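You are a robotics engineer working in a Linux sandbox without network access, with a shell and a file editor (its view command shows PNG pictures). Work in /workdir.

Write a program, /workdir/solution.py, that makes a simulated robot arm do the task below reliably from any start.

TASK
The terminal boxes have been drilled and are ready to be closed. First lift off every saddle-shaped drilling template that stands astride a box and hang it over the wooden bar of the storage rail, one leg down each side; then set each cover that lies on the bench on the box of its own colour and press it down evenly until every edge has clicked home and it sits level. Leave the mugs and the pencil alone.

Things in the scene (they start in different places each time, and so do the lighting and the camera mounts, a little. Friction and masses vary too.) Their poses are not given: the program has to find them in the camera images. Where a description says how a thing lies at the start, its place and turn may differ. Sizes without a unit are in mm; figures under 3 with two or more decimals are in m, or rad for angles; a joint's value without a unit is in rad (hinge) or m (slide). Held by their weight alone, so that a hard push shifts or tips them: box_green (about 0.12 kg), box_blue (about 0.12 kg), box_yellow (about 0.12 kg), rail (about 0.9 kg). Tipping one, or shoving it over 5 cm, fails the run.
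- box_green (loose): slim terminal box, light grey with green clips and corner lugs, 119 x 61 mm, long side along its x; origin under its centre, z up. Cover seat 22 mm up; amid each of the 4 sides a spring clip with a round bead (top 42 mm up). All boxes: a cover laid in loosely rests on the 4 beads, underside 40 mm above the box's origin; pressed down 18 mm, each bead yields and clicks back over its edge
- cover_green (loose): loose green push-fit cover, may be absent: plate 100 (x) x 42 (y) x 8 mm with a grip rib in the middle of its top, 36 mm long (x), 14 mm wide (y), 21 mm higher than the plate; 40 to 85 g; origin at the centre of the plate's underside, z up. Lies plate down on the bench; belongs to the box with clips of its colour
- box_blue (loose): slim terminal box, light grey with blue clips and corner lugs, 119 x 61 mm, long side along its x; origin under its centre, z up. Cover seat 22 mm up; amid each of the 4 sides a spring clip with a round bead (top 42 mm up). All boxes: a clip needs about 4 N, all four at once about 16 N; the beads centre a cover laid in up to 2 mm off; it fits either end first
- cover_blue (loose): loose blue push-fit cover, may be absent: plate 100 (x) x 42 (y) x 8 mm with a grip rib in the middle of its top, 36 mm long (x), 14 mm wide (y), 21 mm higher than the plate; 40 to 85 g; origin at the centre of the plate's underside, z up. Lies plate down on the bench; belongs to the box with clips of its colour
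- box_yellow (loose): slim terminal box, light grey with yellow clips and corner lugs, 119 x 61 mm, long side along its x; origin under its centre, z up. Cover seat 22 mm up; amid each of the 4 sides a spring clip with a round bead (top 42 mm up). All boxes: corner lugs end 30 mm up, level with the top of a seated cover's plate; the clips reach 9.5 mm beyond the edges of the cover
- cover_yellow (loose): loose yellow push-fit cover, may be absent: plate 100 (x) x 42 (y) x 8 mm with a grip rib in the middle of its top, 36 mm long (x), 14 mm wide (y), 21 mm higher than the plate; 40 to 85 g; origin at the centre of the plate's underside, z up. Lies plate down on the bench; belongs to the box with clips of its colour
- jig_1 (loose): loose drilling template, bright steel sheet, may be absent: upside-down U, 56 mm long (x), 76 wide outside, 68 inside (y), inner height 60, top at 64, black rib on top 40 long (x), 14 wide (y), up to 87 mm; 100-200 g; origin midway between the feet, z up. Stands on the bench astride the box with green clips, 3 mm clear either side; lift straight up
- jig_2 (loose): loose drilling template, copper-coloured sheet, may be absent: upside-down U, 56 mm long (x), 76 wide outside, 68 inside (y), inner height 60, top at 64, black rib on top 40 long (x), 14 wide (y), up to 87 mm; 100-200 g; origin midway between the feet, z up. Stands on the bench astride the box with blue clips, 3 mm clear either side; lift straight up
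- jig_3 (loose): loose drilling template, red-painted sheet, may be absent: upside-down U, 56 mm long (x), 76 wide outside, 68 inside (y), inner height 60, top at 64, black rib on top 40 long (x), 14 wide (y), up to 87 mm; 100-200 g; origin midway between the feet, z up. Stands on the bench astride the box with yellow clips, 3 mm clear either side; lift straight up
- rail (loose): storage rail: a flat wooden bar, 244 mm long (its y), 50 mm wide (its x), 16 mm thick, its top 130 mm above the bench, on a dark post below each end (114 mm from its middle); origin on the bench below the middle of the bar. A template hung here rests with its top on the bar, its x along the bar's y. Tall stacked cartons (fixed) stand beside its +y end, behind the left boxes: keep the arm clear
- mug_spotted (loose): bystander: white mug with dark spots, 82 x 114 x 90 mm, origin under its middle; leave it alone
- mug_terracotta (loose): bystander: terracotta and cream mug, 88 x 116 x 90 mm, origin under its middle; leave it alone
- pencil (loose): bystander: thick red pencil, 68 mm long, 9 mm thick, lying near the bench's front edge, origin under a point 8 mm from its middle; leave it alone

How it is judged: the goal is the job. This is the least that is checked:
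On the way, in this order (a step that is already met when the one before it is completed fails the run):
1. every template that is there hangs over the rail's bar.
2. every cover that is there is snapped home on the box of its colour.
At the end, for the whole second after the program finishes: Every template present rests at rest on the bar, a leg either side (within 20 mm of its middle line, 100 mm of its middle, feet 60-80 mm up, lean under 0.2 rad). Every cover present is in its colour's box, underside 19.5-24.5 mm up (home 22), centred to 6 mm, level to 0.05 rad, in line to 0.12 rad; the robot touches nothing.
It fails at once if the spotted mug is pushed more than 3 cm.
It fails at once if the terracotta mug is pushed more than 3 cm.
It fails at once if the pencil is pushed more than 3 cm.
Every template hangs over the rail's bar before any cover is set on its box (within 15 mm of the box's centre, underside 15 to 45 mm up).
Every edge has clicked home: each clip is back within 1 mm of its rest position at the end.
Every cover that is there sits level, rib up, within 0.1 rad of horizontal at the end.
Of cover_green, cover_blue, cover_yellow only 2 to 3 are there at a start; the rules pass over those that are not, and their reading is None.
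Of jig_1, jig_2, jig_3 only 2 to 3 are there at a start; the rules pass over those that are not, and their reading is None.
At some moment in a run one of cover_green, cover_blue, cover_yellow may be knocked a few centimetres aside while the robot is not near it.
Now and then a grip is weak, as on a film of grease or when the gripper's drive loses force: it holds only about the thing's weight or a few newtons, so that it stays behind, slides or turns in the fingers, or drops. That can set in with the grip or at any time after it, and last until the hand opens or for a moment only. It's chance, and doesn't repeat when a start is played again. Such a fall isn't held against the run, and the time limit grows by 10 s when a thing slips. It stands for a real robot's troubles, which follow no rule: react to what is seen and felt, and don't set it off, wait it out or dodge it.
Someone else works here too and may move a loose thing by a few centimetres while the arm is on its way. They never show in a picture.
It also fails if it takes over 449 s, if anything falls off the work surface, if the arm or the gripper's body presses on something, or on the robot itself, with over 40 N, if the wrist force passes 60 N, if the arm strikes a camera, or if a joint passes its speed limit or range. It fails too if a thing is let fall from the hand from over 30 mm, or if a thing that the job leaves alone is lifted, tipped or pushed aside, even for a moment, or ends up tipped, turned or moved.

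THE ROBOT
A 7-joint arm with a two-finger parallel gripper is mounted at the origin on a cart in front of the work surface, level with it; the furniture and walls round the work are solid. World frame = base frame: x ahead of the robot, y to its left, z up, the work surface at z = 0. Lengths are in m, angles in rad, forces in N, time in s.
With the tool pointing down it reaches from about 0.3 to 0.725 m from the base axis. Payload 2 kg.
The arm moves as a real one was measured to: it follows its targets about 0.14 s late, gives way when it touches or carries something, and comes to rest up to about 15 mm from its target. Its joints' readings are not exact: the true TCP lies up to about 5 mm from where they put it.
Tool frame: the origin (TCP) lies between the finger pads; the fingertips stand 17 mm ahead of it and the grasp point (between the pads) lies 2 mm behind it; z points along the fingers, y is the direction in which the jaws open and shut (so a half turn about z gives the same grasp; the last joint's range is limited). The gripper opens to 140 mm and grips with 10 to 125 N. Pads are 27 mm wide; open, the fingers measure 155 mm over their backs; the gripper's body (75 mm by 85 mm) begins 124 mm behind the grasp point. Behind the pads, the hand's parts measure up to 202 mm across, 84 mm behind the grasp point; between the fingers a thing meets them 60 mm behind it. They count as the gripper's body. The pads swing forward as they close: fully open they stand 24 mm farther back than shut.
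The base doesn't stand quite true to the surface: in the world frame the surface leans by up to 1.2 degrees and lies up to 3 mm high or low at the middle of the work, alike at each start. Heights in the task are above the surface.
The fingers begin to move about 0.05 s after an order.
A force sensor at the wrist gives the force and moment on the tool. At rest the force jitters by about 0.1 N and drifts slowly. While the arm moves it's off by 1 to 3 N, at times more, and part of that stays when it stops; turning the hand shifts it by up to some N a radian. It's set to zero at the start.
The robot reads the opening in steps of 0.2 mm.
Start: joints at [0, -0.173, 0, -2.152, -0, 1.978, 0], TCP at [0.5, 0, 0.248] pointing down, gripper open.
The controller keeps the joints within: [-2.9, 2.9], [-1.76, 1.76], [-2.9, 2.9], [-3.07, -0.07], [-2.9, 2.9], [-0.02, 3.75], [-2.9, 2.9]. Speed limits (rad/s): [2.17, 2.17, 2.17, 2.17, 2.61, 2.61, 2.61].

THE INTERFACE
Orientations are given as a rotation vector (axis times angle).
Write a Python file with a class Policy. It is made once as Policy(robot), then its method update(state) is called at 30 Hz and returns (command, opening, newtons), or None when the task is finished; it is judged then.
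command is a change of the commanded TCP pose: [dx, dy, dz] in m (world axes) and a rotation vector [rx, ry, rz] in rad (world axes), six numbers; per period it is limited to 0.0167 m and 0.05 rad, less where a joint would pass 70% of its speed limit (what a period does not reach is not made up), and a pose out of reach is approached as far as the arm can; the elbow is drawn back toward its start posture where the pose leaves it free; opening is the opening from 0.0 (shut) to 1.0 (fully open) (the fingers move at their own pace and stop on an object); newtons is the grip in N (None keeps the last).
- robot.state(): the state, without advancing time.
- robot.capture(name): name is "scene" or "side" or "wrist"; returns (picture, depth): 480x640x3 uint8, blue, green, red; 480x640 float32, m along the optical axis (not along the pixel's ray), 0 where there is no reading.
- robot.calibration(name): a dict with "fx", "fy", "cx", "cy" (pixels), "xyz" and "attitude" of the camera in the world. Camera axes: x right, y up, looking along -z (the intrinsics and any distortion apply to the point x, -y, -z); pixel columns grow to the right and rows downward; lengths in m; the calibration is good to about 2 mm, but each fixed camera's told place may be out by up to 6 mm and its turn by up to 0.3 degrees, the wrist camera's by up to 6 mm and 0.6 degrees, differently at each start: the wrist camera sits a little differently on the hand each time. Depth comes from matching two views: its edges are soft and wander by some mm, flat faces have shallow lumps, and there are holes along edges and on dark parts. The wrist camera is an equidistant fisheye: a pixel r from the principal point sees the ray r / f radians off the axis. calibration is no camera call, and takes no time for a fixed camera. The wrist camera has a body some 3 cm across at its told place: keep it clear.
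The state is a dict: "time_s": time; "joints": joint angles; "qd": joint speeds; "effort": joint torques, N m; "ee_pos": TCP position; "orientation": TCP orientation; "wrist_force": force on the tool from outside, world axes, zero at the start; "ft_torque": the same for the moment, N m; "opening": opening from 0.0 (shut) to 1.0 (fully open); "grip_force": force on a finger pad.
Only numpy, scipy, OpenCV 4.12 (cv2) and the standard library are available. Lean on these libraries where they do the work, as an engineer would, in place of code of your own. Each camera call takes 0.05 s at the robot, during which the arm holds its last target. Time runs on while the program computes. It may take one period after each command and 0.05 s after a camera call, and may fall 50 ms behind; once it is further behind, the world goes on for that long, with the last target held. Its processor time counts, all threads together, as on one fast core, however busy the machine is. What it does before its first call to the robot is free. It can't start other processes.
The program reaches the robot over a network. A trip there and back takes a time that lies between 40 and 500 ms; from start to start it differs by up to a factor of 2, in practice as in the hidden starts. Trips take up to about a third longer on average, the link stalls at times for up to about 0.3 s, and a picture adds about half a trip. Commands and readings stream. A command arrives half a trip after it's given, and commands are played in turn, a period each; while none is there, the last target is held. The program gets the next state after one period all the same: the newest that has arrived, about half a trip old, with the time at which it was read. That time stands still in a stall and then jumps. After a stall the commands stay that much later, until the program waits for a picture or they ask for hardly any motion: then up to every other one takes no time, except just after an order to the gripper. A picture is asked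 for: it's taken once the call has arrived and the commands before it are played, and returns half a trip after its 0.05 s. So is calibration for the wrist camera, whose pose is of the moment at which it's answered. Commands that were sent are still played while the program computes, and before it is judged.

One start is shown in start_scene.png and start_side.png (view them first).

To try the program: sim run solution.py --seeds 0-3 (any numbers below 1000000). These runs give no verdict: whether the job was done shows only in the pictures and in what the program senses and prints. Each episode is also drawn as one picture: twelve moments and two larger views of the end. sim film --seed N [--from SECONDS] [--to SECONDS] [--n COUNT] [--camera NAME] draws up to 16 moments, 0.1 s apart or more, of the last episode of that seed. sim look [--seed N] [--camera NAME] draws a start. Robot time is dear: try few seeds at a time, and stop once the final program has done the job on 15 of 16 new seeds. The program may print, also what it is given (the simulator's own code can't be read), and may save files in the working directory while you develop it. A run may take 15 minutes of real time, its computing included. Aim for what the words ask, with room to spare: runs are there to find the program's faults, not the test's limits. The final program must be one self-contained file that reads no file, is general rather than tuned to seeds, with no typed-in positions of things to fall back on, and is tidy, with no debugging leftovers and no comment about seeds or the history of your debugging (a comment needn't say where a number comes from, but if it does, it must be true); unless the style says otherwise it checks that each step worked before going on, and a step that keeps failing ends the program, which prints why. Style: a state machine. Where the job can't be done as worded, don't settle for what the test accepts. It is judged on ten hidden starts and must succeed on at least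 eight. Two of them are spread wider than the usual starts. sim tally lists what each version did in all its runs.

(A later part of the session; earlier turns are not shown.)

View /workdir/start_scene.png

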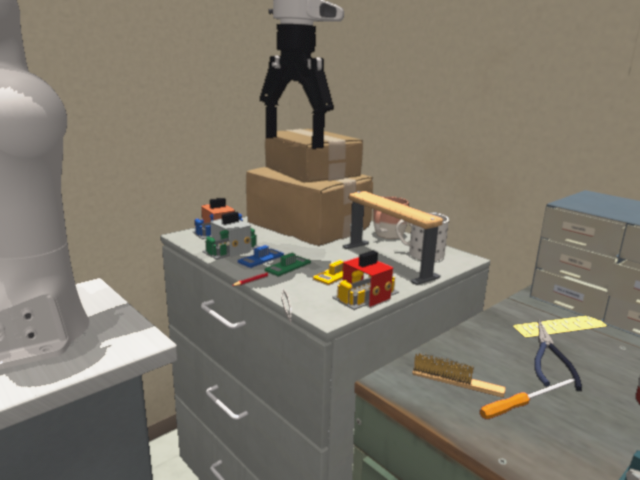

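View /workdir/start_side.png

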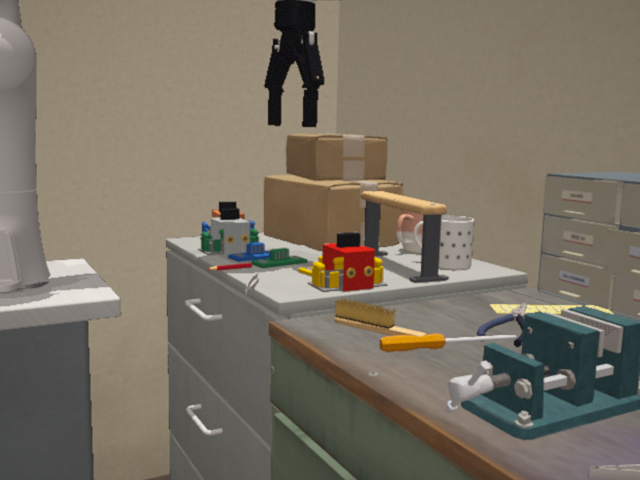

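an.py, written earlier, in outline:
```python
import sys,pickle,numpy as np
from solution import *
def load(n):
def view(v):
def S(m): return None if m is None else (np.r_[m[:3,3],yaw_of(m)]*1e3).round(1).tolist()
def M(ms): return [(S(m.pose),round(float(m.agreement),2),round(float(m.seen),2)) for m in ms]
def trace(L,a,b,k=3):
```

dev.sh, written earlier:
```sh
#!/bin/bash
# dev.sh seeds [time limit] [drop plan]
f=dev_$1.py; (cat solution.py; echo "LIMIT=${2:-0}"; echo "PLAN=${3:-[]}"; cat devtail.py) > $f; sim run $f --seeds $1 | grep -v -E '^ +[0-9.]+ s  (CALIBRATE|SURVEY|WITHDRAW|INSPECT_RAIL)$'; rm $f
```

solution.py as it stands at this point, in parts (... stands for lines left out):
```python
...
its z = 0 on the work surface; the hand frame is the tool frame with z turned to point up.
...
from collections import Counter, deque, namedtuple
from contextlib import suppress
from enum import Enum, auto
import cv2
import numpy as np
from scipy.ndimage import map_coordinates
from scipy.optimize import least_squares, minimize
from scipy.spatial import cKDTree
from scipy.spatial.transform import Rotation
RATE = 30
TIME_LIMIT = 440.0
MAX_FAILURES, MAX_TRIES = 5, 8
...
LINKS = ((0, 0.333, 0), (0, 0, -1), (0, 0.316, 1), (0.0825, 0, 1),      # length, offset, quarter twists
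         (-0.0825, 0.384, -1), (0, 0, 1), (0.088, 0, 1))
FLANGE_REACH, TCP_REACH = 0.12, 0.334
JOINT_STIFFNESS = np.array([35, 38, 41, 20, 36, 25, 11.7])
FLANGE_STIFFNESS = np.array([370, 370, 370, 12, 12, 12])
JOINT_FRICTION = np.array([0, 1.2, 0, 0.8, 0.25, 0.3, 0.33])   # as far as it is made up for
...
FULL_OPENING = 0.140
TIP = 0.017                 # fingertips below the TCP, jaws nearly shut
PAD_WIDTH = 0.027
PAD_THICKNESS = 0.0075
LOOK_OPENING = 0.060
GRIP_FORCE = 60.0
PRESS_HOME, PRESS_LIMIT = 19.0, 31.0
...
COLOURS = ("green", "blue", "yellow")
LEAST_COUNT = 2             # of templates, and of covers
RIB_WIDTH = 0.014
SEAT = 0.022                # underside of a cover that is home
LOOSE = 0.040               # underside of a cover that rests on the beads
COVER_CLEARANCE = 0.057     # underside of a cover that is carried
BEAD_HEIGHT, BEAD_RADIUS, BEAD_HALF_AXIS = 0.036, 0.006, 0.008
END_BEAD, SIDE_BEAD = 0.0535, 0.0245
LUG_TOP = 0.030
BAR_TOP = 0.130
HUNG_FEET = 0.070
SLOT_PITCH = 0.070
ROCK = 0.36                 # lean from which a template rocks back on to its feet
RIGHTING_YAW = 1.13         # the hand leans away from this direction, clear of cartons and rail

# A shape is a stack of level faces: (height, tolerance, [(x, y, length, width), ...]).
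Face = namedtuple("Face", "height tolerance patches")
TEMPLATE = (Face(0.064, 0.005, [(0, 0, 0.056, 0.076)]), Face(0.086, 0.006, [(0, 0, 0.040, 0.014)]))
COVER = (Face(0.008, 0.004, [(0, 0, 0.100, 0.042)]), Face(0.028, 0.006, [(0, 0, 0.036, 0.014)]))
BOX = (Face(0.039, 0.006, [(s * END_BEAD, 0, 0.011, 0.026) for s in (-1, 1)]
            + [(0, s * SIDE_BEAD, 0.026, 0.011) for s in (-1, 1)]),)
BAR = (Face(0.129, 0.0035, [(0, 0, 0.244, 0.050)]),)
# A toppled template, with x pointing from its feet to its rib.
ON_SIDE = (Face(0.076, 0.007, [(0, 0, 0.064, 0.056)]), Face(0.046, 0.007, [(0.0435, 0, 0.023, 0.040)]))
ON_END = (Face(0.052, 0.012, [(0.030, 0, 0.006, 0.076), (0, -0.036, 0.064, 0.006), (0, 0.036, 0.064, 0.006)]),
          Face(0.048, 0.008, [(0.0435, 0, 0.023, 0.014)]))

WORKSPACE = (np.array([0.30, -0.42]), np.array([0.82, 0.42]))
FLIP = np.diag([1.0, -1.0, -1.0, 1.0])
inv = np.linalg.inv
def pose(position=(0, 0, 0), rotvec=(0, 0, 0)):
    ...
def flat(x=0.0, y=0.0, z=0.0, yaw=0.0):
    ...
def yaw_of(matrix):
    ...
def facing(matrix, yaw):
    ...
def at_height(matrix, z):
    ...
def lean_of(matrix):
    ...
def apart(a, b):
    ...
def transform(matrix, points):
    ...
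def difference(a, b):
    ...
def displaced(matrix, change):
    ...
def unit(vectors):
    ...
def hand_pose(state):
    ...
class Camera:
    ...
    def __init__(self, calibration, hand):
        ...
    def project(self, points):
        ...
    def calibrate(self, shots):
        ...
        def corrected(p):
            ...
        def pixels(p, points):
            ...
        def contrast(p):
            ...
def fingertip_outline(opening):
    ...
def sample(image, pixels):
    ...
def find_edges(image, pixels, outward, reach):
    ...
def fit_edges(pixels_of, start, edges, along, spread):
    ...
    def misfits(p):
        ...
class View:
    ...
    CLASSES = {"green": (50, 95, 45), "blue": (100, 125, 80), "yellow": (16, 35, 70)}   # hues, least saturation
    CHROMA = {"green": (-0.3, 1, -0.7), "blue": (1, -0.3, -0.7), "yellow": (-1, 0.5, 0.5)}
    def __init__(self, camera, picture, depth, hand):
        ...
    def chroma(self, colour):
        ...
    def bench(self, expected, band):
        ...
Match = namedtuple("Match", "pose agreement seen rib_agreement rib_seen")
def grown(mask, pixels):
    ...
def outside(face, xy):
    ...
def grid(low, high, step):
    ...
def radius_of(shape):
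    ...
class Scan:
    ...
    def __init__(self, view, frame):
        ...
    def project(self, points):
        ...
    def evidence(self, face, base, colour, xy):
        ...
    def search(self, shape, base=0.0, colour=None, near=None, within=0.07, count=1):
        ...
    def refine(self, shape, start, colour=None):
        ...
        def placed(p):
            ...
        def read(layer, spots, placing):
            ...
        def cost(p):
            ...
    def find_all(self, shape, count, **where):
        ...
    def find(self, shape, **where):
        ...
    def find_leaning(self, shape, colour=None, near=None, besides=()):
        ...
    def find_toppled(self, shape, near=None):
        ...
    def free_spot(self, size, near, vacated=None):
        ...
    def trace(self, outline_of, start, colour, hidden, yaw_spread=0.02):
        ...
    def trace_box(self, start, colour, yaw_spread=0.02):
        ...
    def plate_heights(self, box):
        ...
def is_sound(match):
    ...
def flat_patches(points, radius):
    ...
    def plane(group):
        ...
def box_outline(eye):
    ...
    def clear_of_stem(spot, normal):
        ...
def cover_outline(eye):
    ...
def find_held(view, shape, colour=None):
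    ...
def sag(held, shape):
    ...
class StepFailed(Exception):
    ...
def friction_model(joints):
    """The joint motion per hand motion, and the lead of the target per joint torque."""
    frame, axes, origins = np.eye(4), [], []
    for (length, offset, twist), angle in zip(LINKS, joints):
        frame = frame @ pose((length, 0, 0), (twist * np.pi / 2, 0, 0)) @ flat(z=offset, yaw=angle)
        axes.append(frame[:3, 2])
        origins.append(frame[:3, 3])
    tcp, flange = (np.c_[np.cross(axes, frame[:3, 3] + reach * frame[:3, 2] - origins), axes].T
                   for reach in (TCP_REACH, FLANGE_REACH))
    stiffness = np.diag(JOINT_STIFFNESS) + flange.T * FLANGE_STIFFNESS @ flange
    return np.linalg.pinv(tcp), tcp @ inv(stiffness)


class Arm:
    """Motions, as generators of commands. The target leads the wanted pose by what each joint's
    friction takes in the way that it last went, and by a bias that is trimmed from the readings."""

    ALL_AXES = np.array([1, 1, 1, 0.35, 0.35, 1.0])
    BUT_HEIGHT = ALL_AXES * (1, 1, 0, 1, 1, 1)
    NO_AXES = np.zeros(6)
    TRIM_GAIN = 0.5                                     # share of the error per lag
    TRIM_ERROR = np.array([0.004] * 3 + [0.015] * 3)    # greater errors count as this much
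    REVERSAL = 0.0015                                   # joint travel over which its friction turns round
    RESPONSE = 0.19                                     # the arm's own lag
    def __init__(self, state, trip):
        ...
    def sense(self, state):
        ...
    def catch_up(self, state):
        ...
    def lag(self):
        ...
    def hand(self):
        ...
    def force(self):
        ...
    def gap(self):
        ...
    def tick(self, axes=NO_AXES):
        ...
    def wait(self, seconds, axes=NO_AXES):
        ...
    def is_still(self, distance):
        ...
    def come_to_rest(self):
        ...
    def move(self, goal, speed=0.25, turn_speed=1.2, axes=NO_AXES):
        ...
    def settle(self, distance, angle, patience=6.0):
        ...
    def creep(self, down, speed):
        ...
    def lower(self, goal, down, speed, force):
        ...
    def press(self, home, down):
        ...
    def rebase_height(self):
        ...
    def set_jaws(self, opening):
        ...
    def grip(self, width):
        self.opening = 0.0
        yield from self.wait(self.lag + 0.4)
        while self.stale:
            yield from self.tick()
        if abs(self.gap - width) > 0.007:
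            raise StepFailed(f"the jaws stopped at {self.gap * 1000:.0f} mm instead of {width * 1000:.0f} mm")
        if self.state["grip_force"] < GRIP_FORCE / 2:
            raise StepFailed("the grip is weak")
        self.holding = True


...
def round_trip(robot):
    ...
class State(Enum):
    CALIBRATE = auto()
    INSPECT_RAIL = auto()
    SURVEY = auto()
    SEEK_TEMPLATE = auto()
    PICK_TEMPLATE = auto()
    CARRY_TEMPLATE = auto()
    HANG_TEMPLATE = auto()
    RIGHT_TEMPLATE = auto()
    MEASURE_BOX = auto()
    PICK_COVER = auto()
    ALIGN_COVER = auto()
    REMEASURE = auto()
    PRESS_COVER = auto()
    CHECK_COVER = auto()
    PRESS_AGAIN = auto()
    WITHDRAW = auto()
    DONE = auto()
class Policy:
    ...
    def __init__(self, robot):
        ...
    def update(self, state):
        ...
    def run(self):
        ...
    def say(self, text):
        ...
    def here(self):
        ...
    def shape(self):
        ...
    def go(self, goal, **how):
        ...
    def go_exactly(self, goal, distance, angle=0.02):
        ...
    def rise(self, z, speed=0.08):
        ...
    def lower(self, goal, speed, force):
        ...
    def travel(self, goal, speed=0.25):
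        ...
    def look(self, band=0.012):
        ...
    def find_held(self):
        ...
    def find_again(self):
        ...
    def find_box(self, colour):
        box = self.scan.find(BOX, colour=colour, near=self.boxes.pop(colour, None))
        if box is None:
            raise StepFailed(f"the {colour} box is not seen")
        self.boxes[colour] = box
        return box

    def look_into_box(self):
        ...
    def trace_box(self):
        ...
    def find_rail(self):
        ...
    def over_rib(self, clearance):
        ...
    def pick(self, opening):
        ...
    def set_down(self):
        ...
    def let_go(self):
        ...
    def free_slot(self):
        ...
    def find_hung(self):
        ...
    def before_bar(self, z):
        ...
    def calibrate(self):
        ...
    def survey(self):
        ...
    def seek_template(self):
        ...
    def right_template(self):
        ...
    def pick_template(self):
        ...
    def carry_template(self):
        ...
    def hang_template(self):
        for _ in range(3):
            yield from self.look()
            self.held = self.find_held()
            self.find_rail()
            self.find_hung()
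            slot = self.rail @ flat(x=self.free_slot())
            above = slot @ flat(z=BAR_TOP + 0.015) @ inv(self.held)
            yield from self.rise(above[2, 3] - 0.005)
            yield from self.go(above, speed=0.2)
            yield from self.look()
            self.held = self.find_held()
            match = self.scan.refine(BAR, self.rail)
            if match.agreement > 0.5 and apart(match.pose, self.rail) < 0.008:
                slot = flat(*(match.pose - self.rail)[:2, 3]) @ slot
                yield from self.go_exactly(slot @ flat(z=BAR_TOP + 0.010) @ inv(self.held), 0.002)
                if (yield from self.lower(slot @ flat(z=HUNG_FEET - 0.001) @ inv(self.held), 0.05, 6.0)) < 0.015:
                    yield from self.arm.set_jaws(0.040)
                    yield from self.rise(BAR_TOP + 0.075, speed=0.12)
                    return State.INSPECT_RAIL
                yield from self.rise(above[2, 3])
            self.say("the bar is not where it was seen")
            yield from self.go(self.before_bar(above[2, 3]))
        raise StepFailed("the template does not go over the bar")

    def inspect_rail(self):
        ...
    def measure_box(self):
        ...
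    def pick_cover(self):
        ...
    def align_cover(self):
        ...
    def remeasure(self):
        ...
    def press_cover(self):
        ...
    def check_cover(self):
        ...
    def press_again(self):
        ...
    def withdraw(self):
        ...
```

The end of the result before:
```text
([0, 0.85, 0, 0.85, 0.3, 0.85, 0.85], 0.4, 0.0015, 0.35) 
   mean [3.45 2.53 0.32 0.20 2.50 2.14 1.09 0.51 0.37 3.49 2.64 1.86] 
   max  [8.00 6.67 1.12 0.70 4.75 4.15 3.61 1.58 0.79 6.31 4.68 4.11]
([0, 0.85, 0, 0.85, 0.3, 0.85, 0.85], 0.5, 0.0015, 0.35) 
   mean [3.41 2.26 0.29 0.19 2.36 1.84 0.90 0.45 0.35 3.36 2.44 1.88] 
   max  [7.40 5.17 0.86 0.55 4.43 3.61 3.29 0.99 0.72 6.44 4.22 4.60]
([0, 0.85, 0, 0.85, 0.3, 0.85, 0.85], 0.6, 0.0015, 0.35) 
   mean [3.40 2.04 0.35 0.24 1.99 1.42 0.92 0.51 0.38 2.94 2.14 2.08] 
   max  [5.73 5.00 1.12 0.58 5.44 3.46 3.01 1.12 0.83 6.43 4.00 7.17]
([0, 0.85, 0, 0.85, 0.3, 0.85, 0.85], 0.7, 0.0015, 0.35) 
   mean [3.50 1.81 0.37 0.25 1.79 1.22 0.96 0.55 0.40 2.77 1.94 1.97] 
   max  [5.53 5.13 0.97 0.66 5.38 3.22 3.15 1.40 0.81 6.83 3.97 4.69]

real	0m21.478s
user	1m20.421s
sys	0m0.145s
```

```bash
cd /workdir; sed -i 's/TRIM_GAIN = 0.5  /TRIM_GAIN = 0.55 /; s/self.wait(self.lag + 0.4)/self.wait(self.lag + 0.25)/' solution.py; rm data/r_*; sed -i 's/|PRESS_COVER)/|PRESS_COVER|PICK_TEMPLATE|CARRY_TEMPLATE|HANG_TEMPLATE|PICK_COVER)/' dev.sh; time ./dev.sh 10-15
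```

```text
seed 10: ran (197.77 s, 8.4 s of it while the program computed)
  peaks (forces smoothed over 0.04 s; joint_speed as a share of its limit): {'wrist_N': 22.93, 'joint_speed': 0.46}; upsets: ['cover_blue knocked at 17.9 s']
  printed:
      37.2 s  1 of 2 templates hang on the bar
      73.6 s  2 of 2 templates hang on the bar
      95.8 s  ALIGN_COVER
     101.5 s  align slid [0.3 0.3 0.1 0.  0.  7.7] [ 1.  -0.4  0.   0.   0.  -7. ] 0.77
     101.5 s  trace [-0.5  0.5  0.   0.   0.  -0.2]
     112.1 s  the yellow cover's underside is [22.4 22.4 22.5 22.3] mm up
     134.1 s  ALIGN_COVER
     140.2 s  align slid [0.4 0.2 0.  0.  0.  7.2] [ 0.5  0.5  0.   0.   0.  -5.2] 0.72
     140.2 s  trace [-0.6 -0.5  0.   0.   0.  -0.3]
     152.6 s  the blue cover's underside is [22.2 22.2 22.6 22.3] mm up
     173.3 s  ALIGN_COVER
     180.4 s  align slid [ 0.4 -0.1  0.1  0.   0.  10.8] [0.7 0.3 0.  0.  0.  4.2] 0.80
     180.4 s  trace [-0.4 -0.3  0.   0.   0.  -0.6]
     191.8 s  the green cover's underside is [22.6 22.3 22.6 22.4] mm up
     195.7 s  the job is done
    LOG data/r_593887.pkl
seed 11: ran (262.67 s, 12.12 s of it while the program computed)
  peaks (forces smoothed over 0.04 s; joint_speed as a share of its limit): {'wrist_N': 23.31, 'joint_speed': 0.46}; upsets: ['cover_yellow knocked at 25.6 s']
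  printed:
      33.2 s  1 of 3 templates hang on the bar
      66.1 s  2 of 3 templates hang on the bar
     101.3 s  3 of 3 templates hang on the bar
     123.8 s  ALIGN_COVER
     131.1 s  align slid [ 0.7  0.3 -0.   0.   0.  10.6] [ 0.5 -0.5  0.   0.   0.   4. ] 0.80
     131.1 s  trace [-0.5  0.3  0.   0.   0.  -0.6]
     142.4 s  the yellow cover's underside is [22.  22.4 22.2 22.2] mm up
     164.5 s  PICK_COVER failed: the grip has gone weak
     186.2 s  ALIGN_COVER
     193.8 s  align slid [ 0.5  0.5 -0.1  0.   0.  13.8] [ 0.  -0.9  0.   0.   0.  -0.9] 0.77
     193.8 s  trace [ 0.   0.1  0.   0.   0.  -0.1]
     203.9 s  the blue cover's underside is [22.2 22.4 22.4 22.3] mm up
     221.0 s  PICK_COVER failed: the grip is weak
     240.3 s  ALIGN_COVER
     245.7 s  align slid [ 0.7  0.3 -0.1  0.   0.  16.3] [ 0.3 -0.2  0.   0.   0.  -1. ] 0.80
     245.7 s  trace [-0.5 -0.1  0.   0.   0.  -0.2]
     256.8 s  the green cover's underside is [22.2 22.3 22.1 22.2] mm up
     260.6 s  the job is done
    LOG data/r_87234.pkl
seed 12: ran (233.9 s, 10.32 s of it while the program computed)
  peaks (forces smoothed over 0.04 s; joint_speed as a share of its limit): {'wrist_N': 23.29, 'joint_speed': 0.46}; upsets: ['cover_green knocked at 22.7 s']
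  printed:
      27.4 s  the bar is not where it was seen
      41.3 s  1 of 3 templates hang on the bar
      74.8 s  2 of 3 templates hang on the bar
     110.9 s  3 of 3 templates hang on the bar
     135.1 s  ALIGN_COVER
     142.4 s  align slid [-0.5 -0.2  0.   0.   0.   0.2] [-0.3  0.1  0.   0.   0.   1.4] 0.77
     142.4 s  trace [ 0.1  0.2  0.   0.   0.  -0.8]
     153.4 s  the green cover's underside is [22.  22.1 22.1 22.1] mm up
     174.0 s  ALIGN_COVER
     179.8 s  align slid [-0.  -0.4  0.   0.   0.  -3.6] [ 1.  -0.2  0.   0.   0.   5. ] 0.71
     179.8 s  trace [-0.2 -0.1  0.   0.   0.  -0.6]
     192.0 s  the yellow cover's underside is [21.9 22.  22.1 21.9] mm up
     211.3 s  ALIGN_COVER
     216.6 s  align slid [ 0.8 -0.2 -0.   0.   0.  -2. ] [ 0.3  0.5  0.   0.   0.  13.3] 0.72
     216.6 s  trace [-0.3 -0.1  0.   0.   0.  -0.7]
     228.3 s  the blue cover's underside is [22.  22.1 22.2 22.2] mm up
     231.8 s  the job is done
    LOG data/r_325444.pkl
seed 13: ran (235.21 s, 12.01 s of it while the program computed)
  peaks (forces smoothed over 0.04 s; joint_speed as a share of its limit): {'wrist_N': 22.45, 'joint_speed': 0.52}; upsets: ['rail was moved 32 mm at 7.4 s', 'cover_green knocked at 53.3 s']
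  printed:
      32.6 s  1 of 3 templates hang on the bar
      65.2 s  2 of 3 templates hang on the bar
      81.4 s  PICK_TEMPLATE failed: the thing slides in the fingers
     117.5 s  3 of 3 templates hang on the bar
     138.2 s  ALIGN_COVER
     142.6 s  align slid [ 0.5 -0.3 -0.1  0.   0.  13.7] [ 1.3 -0.   0.   0.   0.   8.8] 0.81
     142.6 s  trace [-0.4  0.   0.   0.   0.  -0.2]
     154.4 s  the green cover's underside is [22.3 22.1 22.4 22.2] mm up
     158.6 s  SURVEY failed: the yellow box is not seen
     164.6 s  3 of 3 templates hang on the bar
     183.8 s  ALIGN_COVER
     187.9 s  align slid [ 0.4  0.2 -0.   0.   0.   8.2] [ 0.6 -0.3  0.   0.   0.   6. ] 0.81
     187.9 s  trace [-0.4  0.1  0.   0.   0.  -0.4]
     198.9 s  the yellow cover's underside is [22.3 22.1 22.4 22.4] mm up
     216.0 s  ALIGN_COVER
     219.7 s  align slid [ 0.4 -0.4 -0.   0.   0.  -0. ] [ 1.2 -0.4  0.   0.   0.  11.8] 0.77
     219.7 s  trace [-0.5  0.3  0.   0.   0.  -0.6]
     229.7 s  the blue cover's underside is [22.4 22.1 22.2 22.1] mm up
     233.2 s  the job is done
    LOG data/r_284023.pkl
seed 14: ran (233.22 s, 11.99 s of it while the program computed)
  peaks (forces smoothed over 0.04 s; joint_speed as a share of its limit): {'wrist_N': 23.63, 'joint_speed': 0.49}; upsets: ['cover_yellow knocked at 53.0 s']
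  printed:
      33.8 s  1 of 2 templates hang on the bar
      65.9 s  2 of 2 templates hang on the bar
      86.5 s  ALIGN_COVER
      92.0 s  align slid [-0.2 -0.2  0.1  0.   0.  13.5] [0.5 0.4 0.  0.  0.  1.7] 0.69
      92.0 s  trace [-0.5 -0.2  0.   0.   0.  -0.3]
     103.4 s  the green cover's underside is [22.2 22.2 22.1 22.1] mm up
     123.6 s  PICK_COVER failed: the thing slides in the fingers
     123.6 s  WITHDRAW failed: the thing slipped out of the fingers
     128.0 s  SURVEY failed: the yellow box is not seen
     132.3 s  2 of 2 templates hang on the bar
     152.5 s  ALIGN_COVER
     158.0 s  align slid [ 0.3  0.  -0.   0.   0.   1.6] [0.5 0.4 0.  0.  0.  6.9] 0.64
     158.0 s  trace [-0.6 -0.4  0.   0.   0.   0.5]
     171.0 s  the yellow cover's underside is [22.1 22.2 22.2 22. ] mm up
     189.2 s  PICK_COVER failed: the grip is weak
     210.1 s  ALIGN_COVER
     216.9 s  align slid [ 0.4  0.4 -1.1  0.   0.  17.9] [0.2 0.3 0.  0.  0.  5.3] 0.69
     216.9 s  trace [-0.1 -0.1  0.   0.   0.  -0.3]
     227.6 s  the blue cover's underside is [22.1 22.2 22.  21.8] mm up
     231.2 s  the job is done
    LOG data/r_458240.pkl
seed 15: ran (237.67 s, 10.23 s of it while the program computed)
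  peaks (forces smoothed over 0.04 s; joint_speed as a share of its limit): {'wrist_N': 21.98, 'joint_speed': 0.46}; upsets: ['cover_yellow knocked at 37.6 s']
  printed:
      34.2 s  1 of 3 templates hang on the bar
      66.0 s  2 of 3 templates hang on the bar
     100.7 s  3 of 3 templates hang on the bar
     121.6 s  ALIGN_COVER
     127.3 s  align slid [ 0.5 -0.1  0.   0.   0.   1.2] [0.3 0.3 0.  0.  0.  6. ] 0.78
     127.3 s  trace [-0.3 -0.2  0.   0.   0.   0. ]
     140.7 s  the green cover's underside is [22.4 22.3 22.4 22.4] mm up
     161.8 s  ALIGN_COVER
     168.2 s  align slid [  0.3  -1.1  -0.1   0.    0.  -30.4] [-0.1  0.2  0.   0.   0.   4. ] 0.75
     168.2 s  trace [-0.3 -0.3  0.   0.   0.  -0.2]
     179.4 s  the yellow cover's underside is [22.3 22.3 22.6 22.2] mm up
     196.3 s  PICK_COVER failed: the grip is weak
     215.8 s  ALIGN_COVER
     221.0 s  align slid [  0.4  -0.6  -0.    0.    0.  -10.5] [-0.5  0.5  0.   0.   0.   7. ] 0.76
     221.0 s  trace [ 0.4 -0.4  0.   0.   0.  -0.1]
     232.1 s  the blue cover's underside is [22.3 22.2 22.5 22.3] mm up
     235.6 s  the job is done
    LOG data/r_243750.pkl
seed 10 drawn, picture: /workdir/pics/film_28_10.png
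seed 11 drawn, picture: /workdir/pics/film_28_11.png
seed 12 drawn, picture: /workdir/pics/film_28_12.png
seed 13 drawn, picture: /workdir/pics/film_28_13.png
seed 14 drawn, picture: /workdir/pics/film_28_14.png
seed 15 drawn, picture: /workdir/pics/film_28_15.png
6 run

real	10m24.458s
user	0m0.039s
sys	0m0.011s
```

```bash
cd /workdir; cat > audit.py <<'E'
import os;os.environ['OMP_NUM_THREADS']='1';os.environ['OPENBLAS_NUM_THREADS']='1'
from an import *
import glob,re
from multiprocessing import Pool
cv2.setNumThreads(1)
def one(n):
    L,V,T=load(n);o=[];R={}
    def add(k,m,t): R.setdefault(k,[]).append(np.r_[m[1:],t,int(n)])
    first={};lastb={}
    for i,v in enumerate(V):
        w,s=view(v);la=v['last'];hz=(inv(v['bench'])@v['hand'])[:3,3]
        if la=='SURVEY':
            for c in COLOURS:
                m=s.search(BOX,colour=c)[0];jig=any(apart(m.pose,t)<.02 for t in s.find_all(TEMPLATE,3)) if v['t']<125 else False
                if not jig: add('box_over_'+c,m,v['t'])
                first.setdefault(c,m.pose);lastb[c]=m.pose
                m=s.search(COVER,colour=c)[0];add('cover_over_%s'%is_sound(m),m,v['t'])
            for m in s.search(TEMPLATE,count=3): add('templ_over_%s'%is_sound(m),m,v['t'])
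            if v['rail'] is None: add('rail_over',s.search(BAR)[0],v['t'])
        if la=='PICK_TEMPLATE' and hz[2]>.108 and not(V[i+1]['last']!=la): add('templ_close',s.search(TEMPLATE,near=v['thing'])[0],v['t'])
        if la=='PICK_COVER' and V[i+1]['last']==la: add('cover_close',s.search(COVER,near=v['thing'],colour=v['colour'])[0],v['t'])
        if la in('MEASURE_BOX','CHECK_COVER'): add('box_close',s.search(BOX,colour=v['colour'],near=v['boxes'][v['colour']])[0],v['t'])
        if la=='INSPECT_RAIL' or ((la=='HANG_TEMPLATE' or 'bar is' in la) and apart(inv(v['bench'])@v['hand'],v['rail'])>.11):
            add('rail_side',s.search(BAR,near=v['rail'])[0],v['t'])
            for m in s.search(TEMPLATE,count=3,base=.07,near=v['rail'],within=.12): add('hung_%s'%is_sound(m),m,v['t'])
        elif la=='HANG_TEMPLATE' or 'bar is' in la:
            m=s.refine(BAR,v['rail']);add('rail_above',m,v['t']);o.append(((inv(v['rail'])@m.pose)[:2,3]*1e3).round().tolist())
    w,s=view(V[2]);p=s.points[w.valid&~grown(w.dark,8)];p=p[(p[:,2]>.1)&(p[:,2]<.27)&(p[:,1]>0)&(p[:,1]<.4)&(p[:,0]>.5)]
    H=np.array([l[0]['ee_pos'] for l in L]);k=(H[:,1]>0)&(H[:,2]<.24);d=cKDTree(p[:,:2]).query(H[k,:2])[0]
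    q=np.array([l[0]['joints'] for l in L])
    print(n,'bar shifts',o,'box moved',[round(apart(first[c],lastb[c])*1e3) for c in COLOURS],'carton dist',round(d.min()*1e3),'top',round(np.percentile(p[:,2],99)*1e3),'max xy bias',np.abs([l[2][:2] for l in L]).max().round(4),'reach',np.hypot(H[:,0],H[:,1]).max().round(3),'q',q.min(0).round(1),q.max(0).round(1))
    return R
ns=[m[1] for f in glob.glob('data/r_*.pkl') if (m:=re.fullmatch(r'data/r_(\d+).pkl',f))]
A={}
for R in Pool(4).map(one,ns):
    for k in R:A.setdefault(k,[]).extend(R[k])
np.set_printoptions(precision=2)
for k in sorted(A):
    a=np.array(A[k]);print(k.ljust(18),len(a),'min',a[:,:4].min(0),'med',np.median(a[:,:4],0),'max',a[:,:4].max(0),a[a[:,0].argmin(),4:])
    if 'False' in k: print('      nearest:',a[np.argsort(-np.minimum(np.minimum(a[:,0]-.4,(a[:,1]-.2)*2),a[:,2]+.1))[:3]].round(2).tolist())
E
time python3 audit.py
```

```text
458240 bar shifts [[3.0, -3.0], [3.0, -1.0]] box moved [2, 1, 1] carton dist 55 top 239 max xy bias 0.0045 reach 0.693 q [-0.4 -0.3 -0.3 -2.6 -0.0  1.8 -1.7] [ 0.5  0.5  0.3 -1.4  0.1  2.6  0.4]
87234 bar shifts [[7.0, -2.0], [1.0, -2.0], [3.0, -1.0]] box moved [2, 2, 1] carton dist 93 top 239 max xy bias 0.0047 reach 0.664 q [-0.4 -0.2 -0.3 -2.5 -0.0  1.9 -1.9] [ 0.5  0.4  0.3 -1.5  0.1  2.6  0.6]
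325444 bar shifts [[8.0, -3.0], [7.0, -2.0], [4.0, -3.0], [4.0, -4.0]] box moved [1, 1, 1] carton dist 87 top 238 max xy bias 0.0041 reach 0.711 q [-0.4 -0.2 -0.3 -2.6 -0.0  1.8 -1.9] [ 0.5  0.5  0.3 -1.3  0.1  2.6  0.6]
243750 bar shifts [[4.0, -2.0], [4.0, -3.0], [3.0, -3.0]] box moved [1, 1, 1] carton dist 3 top 240 max xy bias 0.0045 reach 0.712 q [-0.4 -0.2 -0.3 -2.4 -0.0  1.8 -2.1] [ 0.5  0.6  0.3 -1.3  0.1  2.6  0.6]
593887 bar shifts [[4.0, -2.0], [5.0, -2.0]] box moved [1, 1, 1] carton dist 122 top 239 max xy bias 0.0037 reach 0.652 q [-0.4 -0.3 -0.3 -2.6 -0.0  1.9 -1.8] [ 0.5  0.3  0.3 -1.6  0.1  2.6  0.6]
284023 bar shifts [[6.0, -3.0], [2.0, -5.0], [3.0, -4.0]] box moved [2, 2, 1] carton dist 12 top 238 max xy bias 0.0052 reach 0.657 q [-0.4 -0.3 -0.3 -2.5 -0.1  1.9 -2.1] [ 0.5  0.4  0.3 -1.6  0.1  2.5  0.4]
box_close          41 min [0.58 0.67 0.58 0.67] med [0.70 0.74 0.70 0.74] max [0.82 0.83 0.82 0.83] [   187.32 243750.00]
box_over_blue      38 min [0.44 0.59 0.44 0.59] med [0.53 0.63 0.53 0.63] max [0.70 0.76 0.70 0.76] [   233.15 284023.00]
box_over_green     36 min [0.38 0.58 0.38 0.58] med [0.53 0.66 0.53 0.66] max [0.62 0.75 0.62 0.75] [   231.83 325444.00]
box_over_yellow    39 min [0.33 0.50 0.33 0.50] med [0.47 0.61 0.47 0.61] max [0.60 0.78 0.60 0.78] [    87.72 284023.00]
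cover_close        43 min [0.91 0.46 0.75 0.79] med [0.96 0.59 0.87 0.85] max [0.98 0.64 0.96 0.92] [   176.33 284023.00]
cover_over_False   46 min [-0.84  0.00  0.01  0.61] med [0.17 0.03 0.09 0.73] max [0.48 0.05 0.23 0.85] [   235.62 243750.00]
      nearest: [[0.36000001430511475, 0.05000000074505806, 0.07000000029802322, 0.7300000190734863, 147.9499969482422, 87234.0], [0.38999998569488525, 0.05000000074505806, 0.09000000357627869, 0.7599999904632568, 170.61000061035156, 87234.0], [0.47999998927116394, 0.05000000074505806, 0.10000000149011612, 0.7699999809265137, 225.3800048828125, 87234.0]]
cover_over_True    98 min [0.85 0.53 0.48 0.64] med [0.92 0.59 0.74 0.77] max [0.99 0.65 0.96 0.91] [    38.17 458240.00]
hung_False         56 min [-0.24  0.22 -1.00  0.00] med [ 0.36  0.59 -1.00  0.00] max [ 0.63  0.68 -0.30  0.38] [    32.57 284023.00]
      nearest: [[0.41999998688697815, 0.6100000143051147, -0.30000001192092896, 0.3400000035762787, 37.220001220703125, 593887.0], [0.5, 0.6399999856948853, -0.30000001192092896, 0.3700000047683716, 66.04000091552734, 243750.0], [0.5199999809265137, 0.6200000047683716, -0.3400000035762787, 0.3799999952316284, 74.81999969482422, 325444.0]]
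hung_True          49 min [0.69 0.64 0.67 0.72] med [0.76 0.68 0.87 0.83] max [0.84 0.70 0.98 0.93] [   66.10 87234.00]
rail_above         17 min [0.78 0.14 0.78 0.14] med [0.86 0.38 0.86 0.38] max [0.89 0.63 0.89 0.63] [    92.60 243750.00]
rail_over          6 min [0.89 0.50 0.89 0.50] med [0.89 0.52 0.89 0.52] max [0.93 0.61 0.93 0.61] [     5.97 243750.00]
rail_side          35 min [0.65 0.26 0.65 0.26] med [0.80 0.64 0.80 0.64] max [0.87 0.86 0.87 0.86] [   117.49 284023.00]
templ_close        34 min [0.81 0.46 0.58 0.63] med [0.86 0.58 0.78 0.76] max [0.91 0.72 0.89 0.83] [    41.73 458240.00]
templ_over_False   113 min [ 0.02  0.03 -1.00  0.00] med [ 0.73  0.07 -0.96  0.00] max [0.94 0.50 0.55 0.10] [   37.78 87234.00]
      nearest: [[0.5899999737739563, 0.10000000149011612, -0.05000000074505806, 0.0, 156.82000732421875, 593887.0], [0.6499999761581421, 0.10000000149011612, -0.019999999552965164, 0.0, 170.61000061035156, 87234.0], [0.9100000262260437, 0.07999999821186066, 0.0, 0.0, 231.17999267578125, 458240.0]]
templ_over_True    31 min [0.69 0.54 0.64 0.69] med [0.75 0.59 0.79 0.78] max [0.85 0.67 0.90 0.88] [    46.04 325444.00]

real	0m43.248s
user	2m9.267s
sys	0m0.474s
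```

```bash
cd /workdir; python3 - <<'E'
s=open('solution.py').read()
def rep(a,b):
    global s
    assert s.count(a)==1,a
    s=s.replace(a,b)
rep("[(0, 0, 0.244, 0.050)]),)","[(0, 0, 0.238, 0.046)]),)   # less its edges, which blur against the bench")
rep('''        box = self.scan.find(BOX, colour=colour, near=self.boxes.pop(colour, None))
        if box is None:
            raise StepFailed(f"the {colour} box is not seen")
        self.boxes[colour] = box
        return box
''','''        match = self.scan.search(BOX, colour=colour, near=self.boxes.pop(colour, None))[0]
        if match.agreement < 0.15 or match.seen < 0.3:
            raise StepFailed(f"the {colour} box is not seen")
        self.boxes[colour] = facing(match.pose, 0)
        return self.boxes[colour]
''')
rep("apart(match.pose, self.rail) < 0.008","apart(match.pose, self.rail) < 0.010")
open('solution.py','w').write(s)
s=open('audit.py').read()
s=s.replace("query(H[k,:2])[0]","query(H[k,:2],k=300)[0][:,-1]").replace("m=s.refine(BAR,v['rail']);add('rail_above',m,v['t']);o.append(((inv(v['rail'])@m.pose)","r=facing(view(V[i-1])[1].search(BAR,near=v['rail'])[0].pose,1.57);m=s.refine(BAR,r);add('rail_above',m,v['t']);o.append(((inv(r)@m.pose)")
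open('audit.py','w').write(s)
E
python3 audit.py | grep -E 'bar shifts|rail'; sim film --seed 13 --from 96 --to 116 --n 12 --camera side
```

View /workdir/pics/film_28_13.png

```text
458240 bar shifts [[2.0, -3.0], [1.0, -3.0]] box moved [2, 1, 1] carton dist 96 top 239 max xy bias 0.0045 reach 0.693 q [-0.4 -0.3 -0.3 -2.6 -0.0  1.8 -1.7] [ 0.5  0.5  0.3 -1.4  0.1  2.6  0.4]
87234 bar shifts [[2.0, -2.0], [-0.0, -3.0], [-0.0, -3.0]] box moved [2, 2, 1] carton dist 95 top 239 max xy bias 0.0047 reach 0.664 q [-0.4 -0.2 -0.3 -2.5 -0.0  1.9 -1.9] [ 0.5  0.4  0.3 -1.5  0.1  2.6  0.6]
593887 bar shifts [[1.0, -3.0], [1.0, -3.0]] box moved [1, 1, 1] carton dist 124 top 239 max xy bias 0.0037 reach 0.652 q [-0.4 -0.3 -0.3 -2.6 -0.0  1.9 -1.8] [ 0.5  0.3  0.3 -1.6  0.1  2.6  0.6]
284023 bar shifts [[3.0, -3.0], [2.0, -4.0], [-0.0, -4.0]] box moved [2, 2, 1] carton dist 89 top 238 max xy bias 0.0052 reach 0.657 q [-0.4 -0.3 -0.3 -2.5 -0.1  1.9 -2.1] [ 0.5  0.4  0.3 -1.6  0.1  2.5  0.4]
325444 bar shifts [[4.0, -3.0], [4.0, -3.0], [1.0, -4.0], [-1.0, -5.0]] box moved [1, 1, 1] carton dist 90 top 238 max xy bias 0.0041 reach 0.711 q [-0.4 -0.2 -0.3 -2.6 -0.0  1.8 -1.9] [ 0.5  0.5  0.3 -1.3  0.1  2.6  0.6]
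243750 bar shifts [[1.0, -2.0], [2.0, -3.0], [-1.0, -3.0]] box moved [1, 1, 1] carton dist 76 top 240 max xy bias 0.0045 reach 0.712 q [-0.4 -0.2 -0.3 -2.4 -0.0  1.8 -2.1] [ 0.5  0.6  0.3 -1.3  0.1  2.6  0.6]
rail_above         17 min [0.88 0.15 0.88 0.15] med [0.94 0.42 0.94 0.42] max [0.97 0.70 0.97 0.70] [    92.60 243750.00]
rail_over          6 min [0.95 0.56 0.95 0.56] med [0.97 0.57 0.97 0.57] max [0.98 0.67 0.98 0.67] [     6.50 458240.00]
rail_side          35 min [0.73 0.29 0.73 0.29] med [0.92 0.71 0.92 0.71] max [0.98 0.95 0.98 0.95] [   164.58 284023.00]
picture: /workdir/pics/part_1_13.png
```

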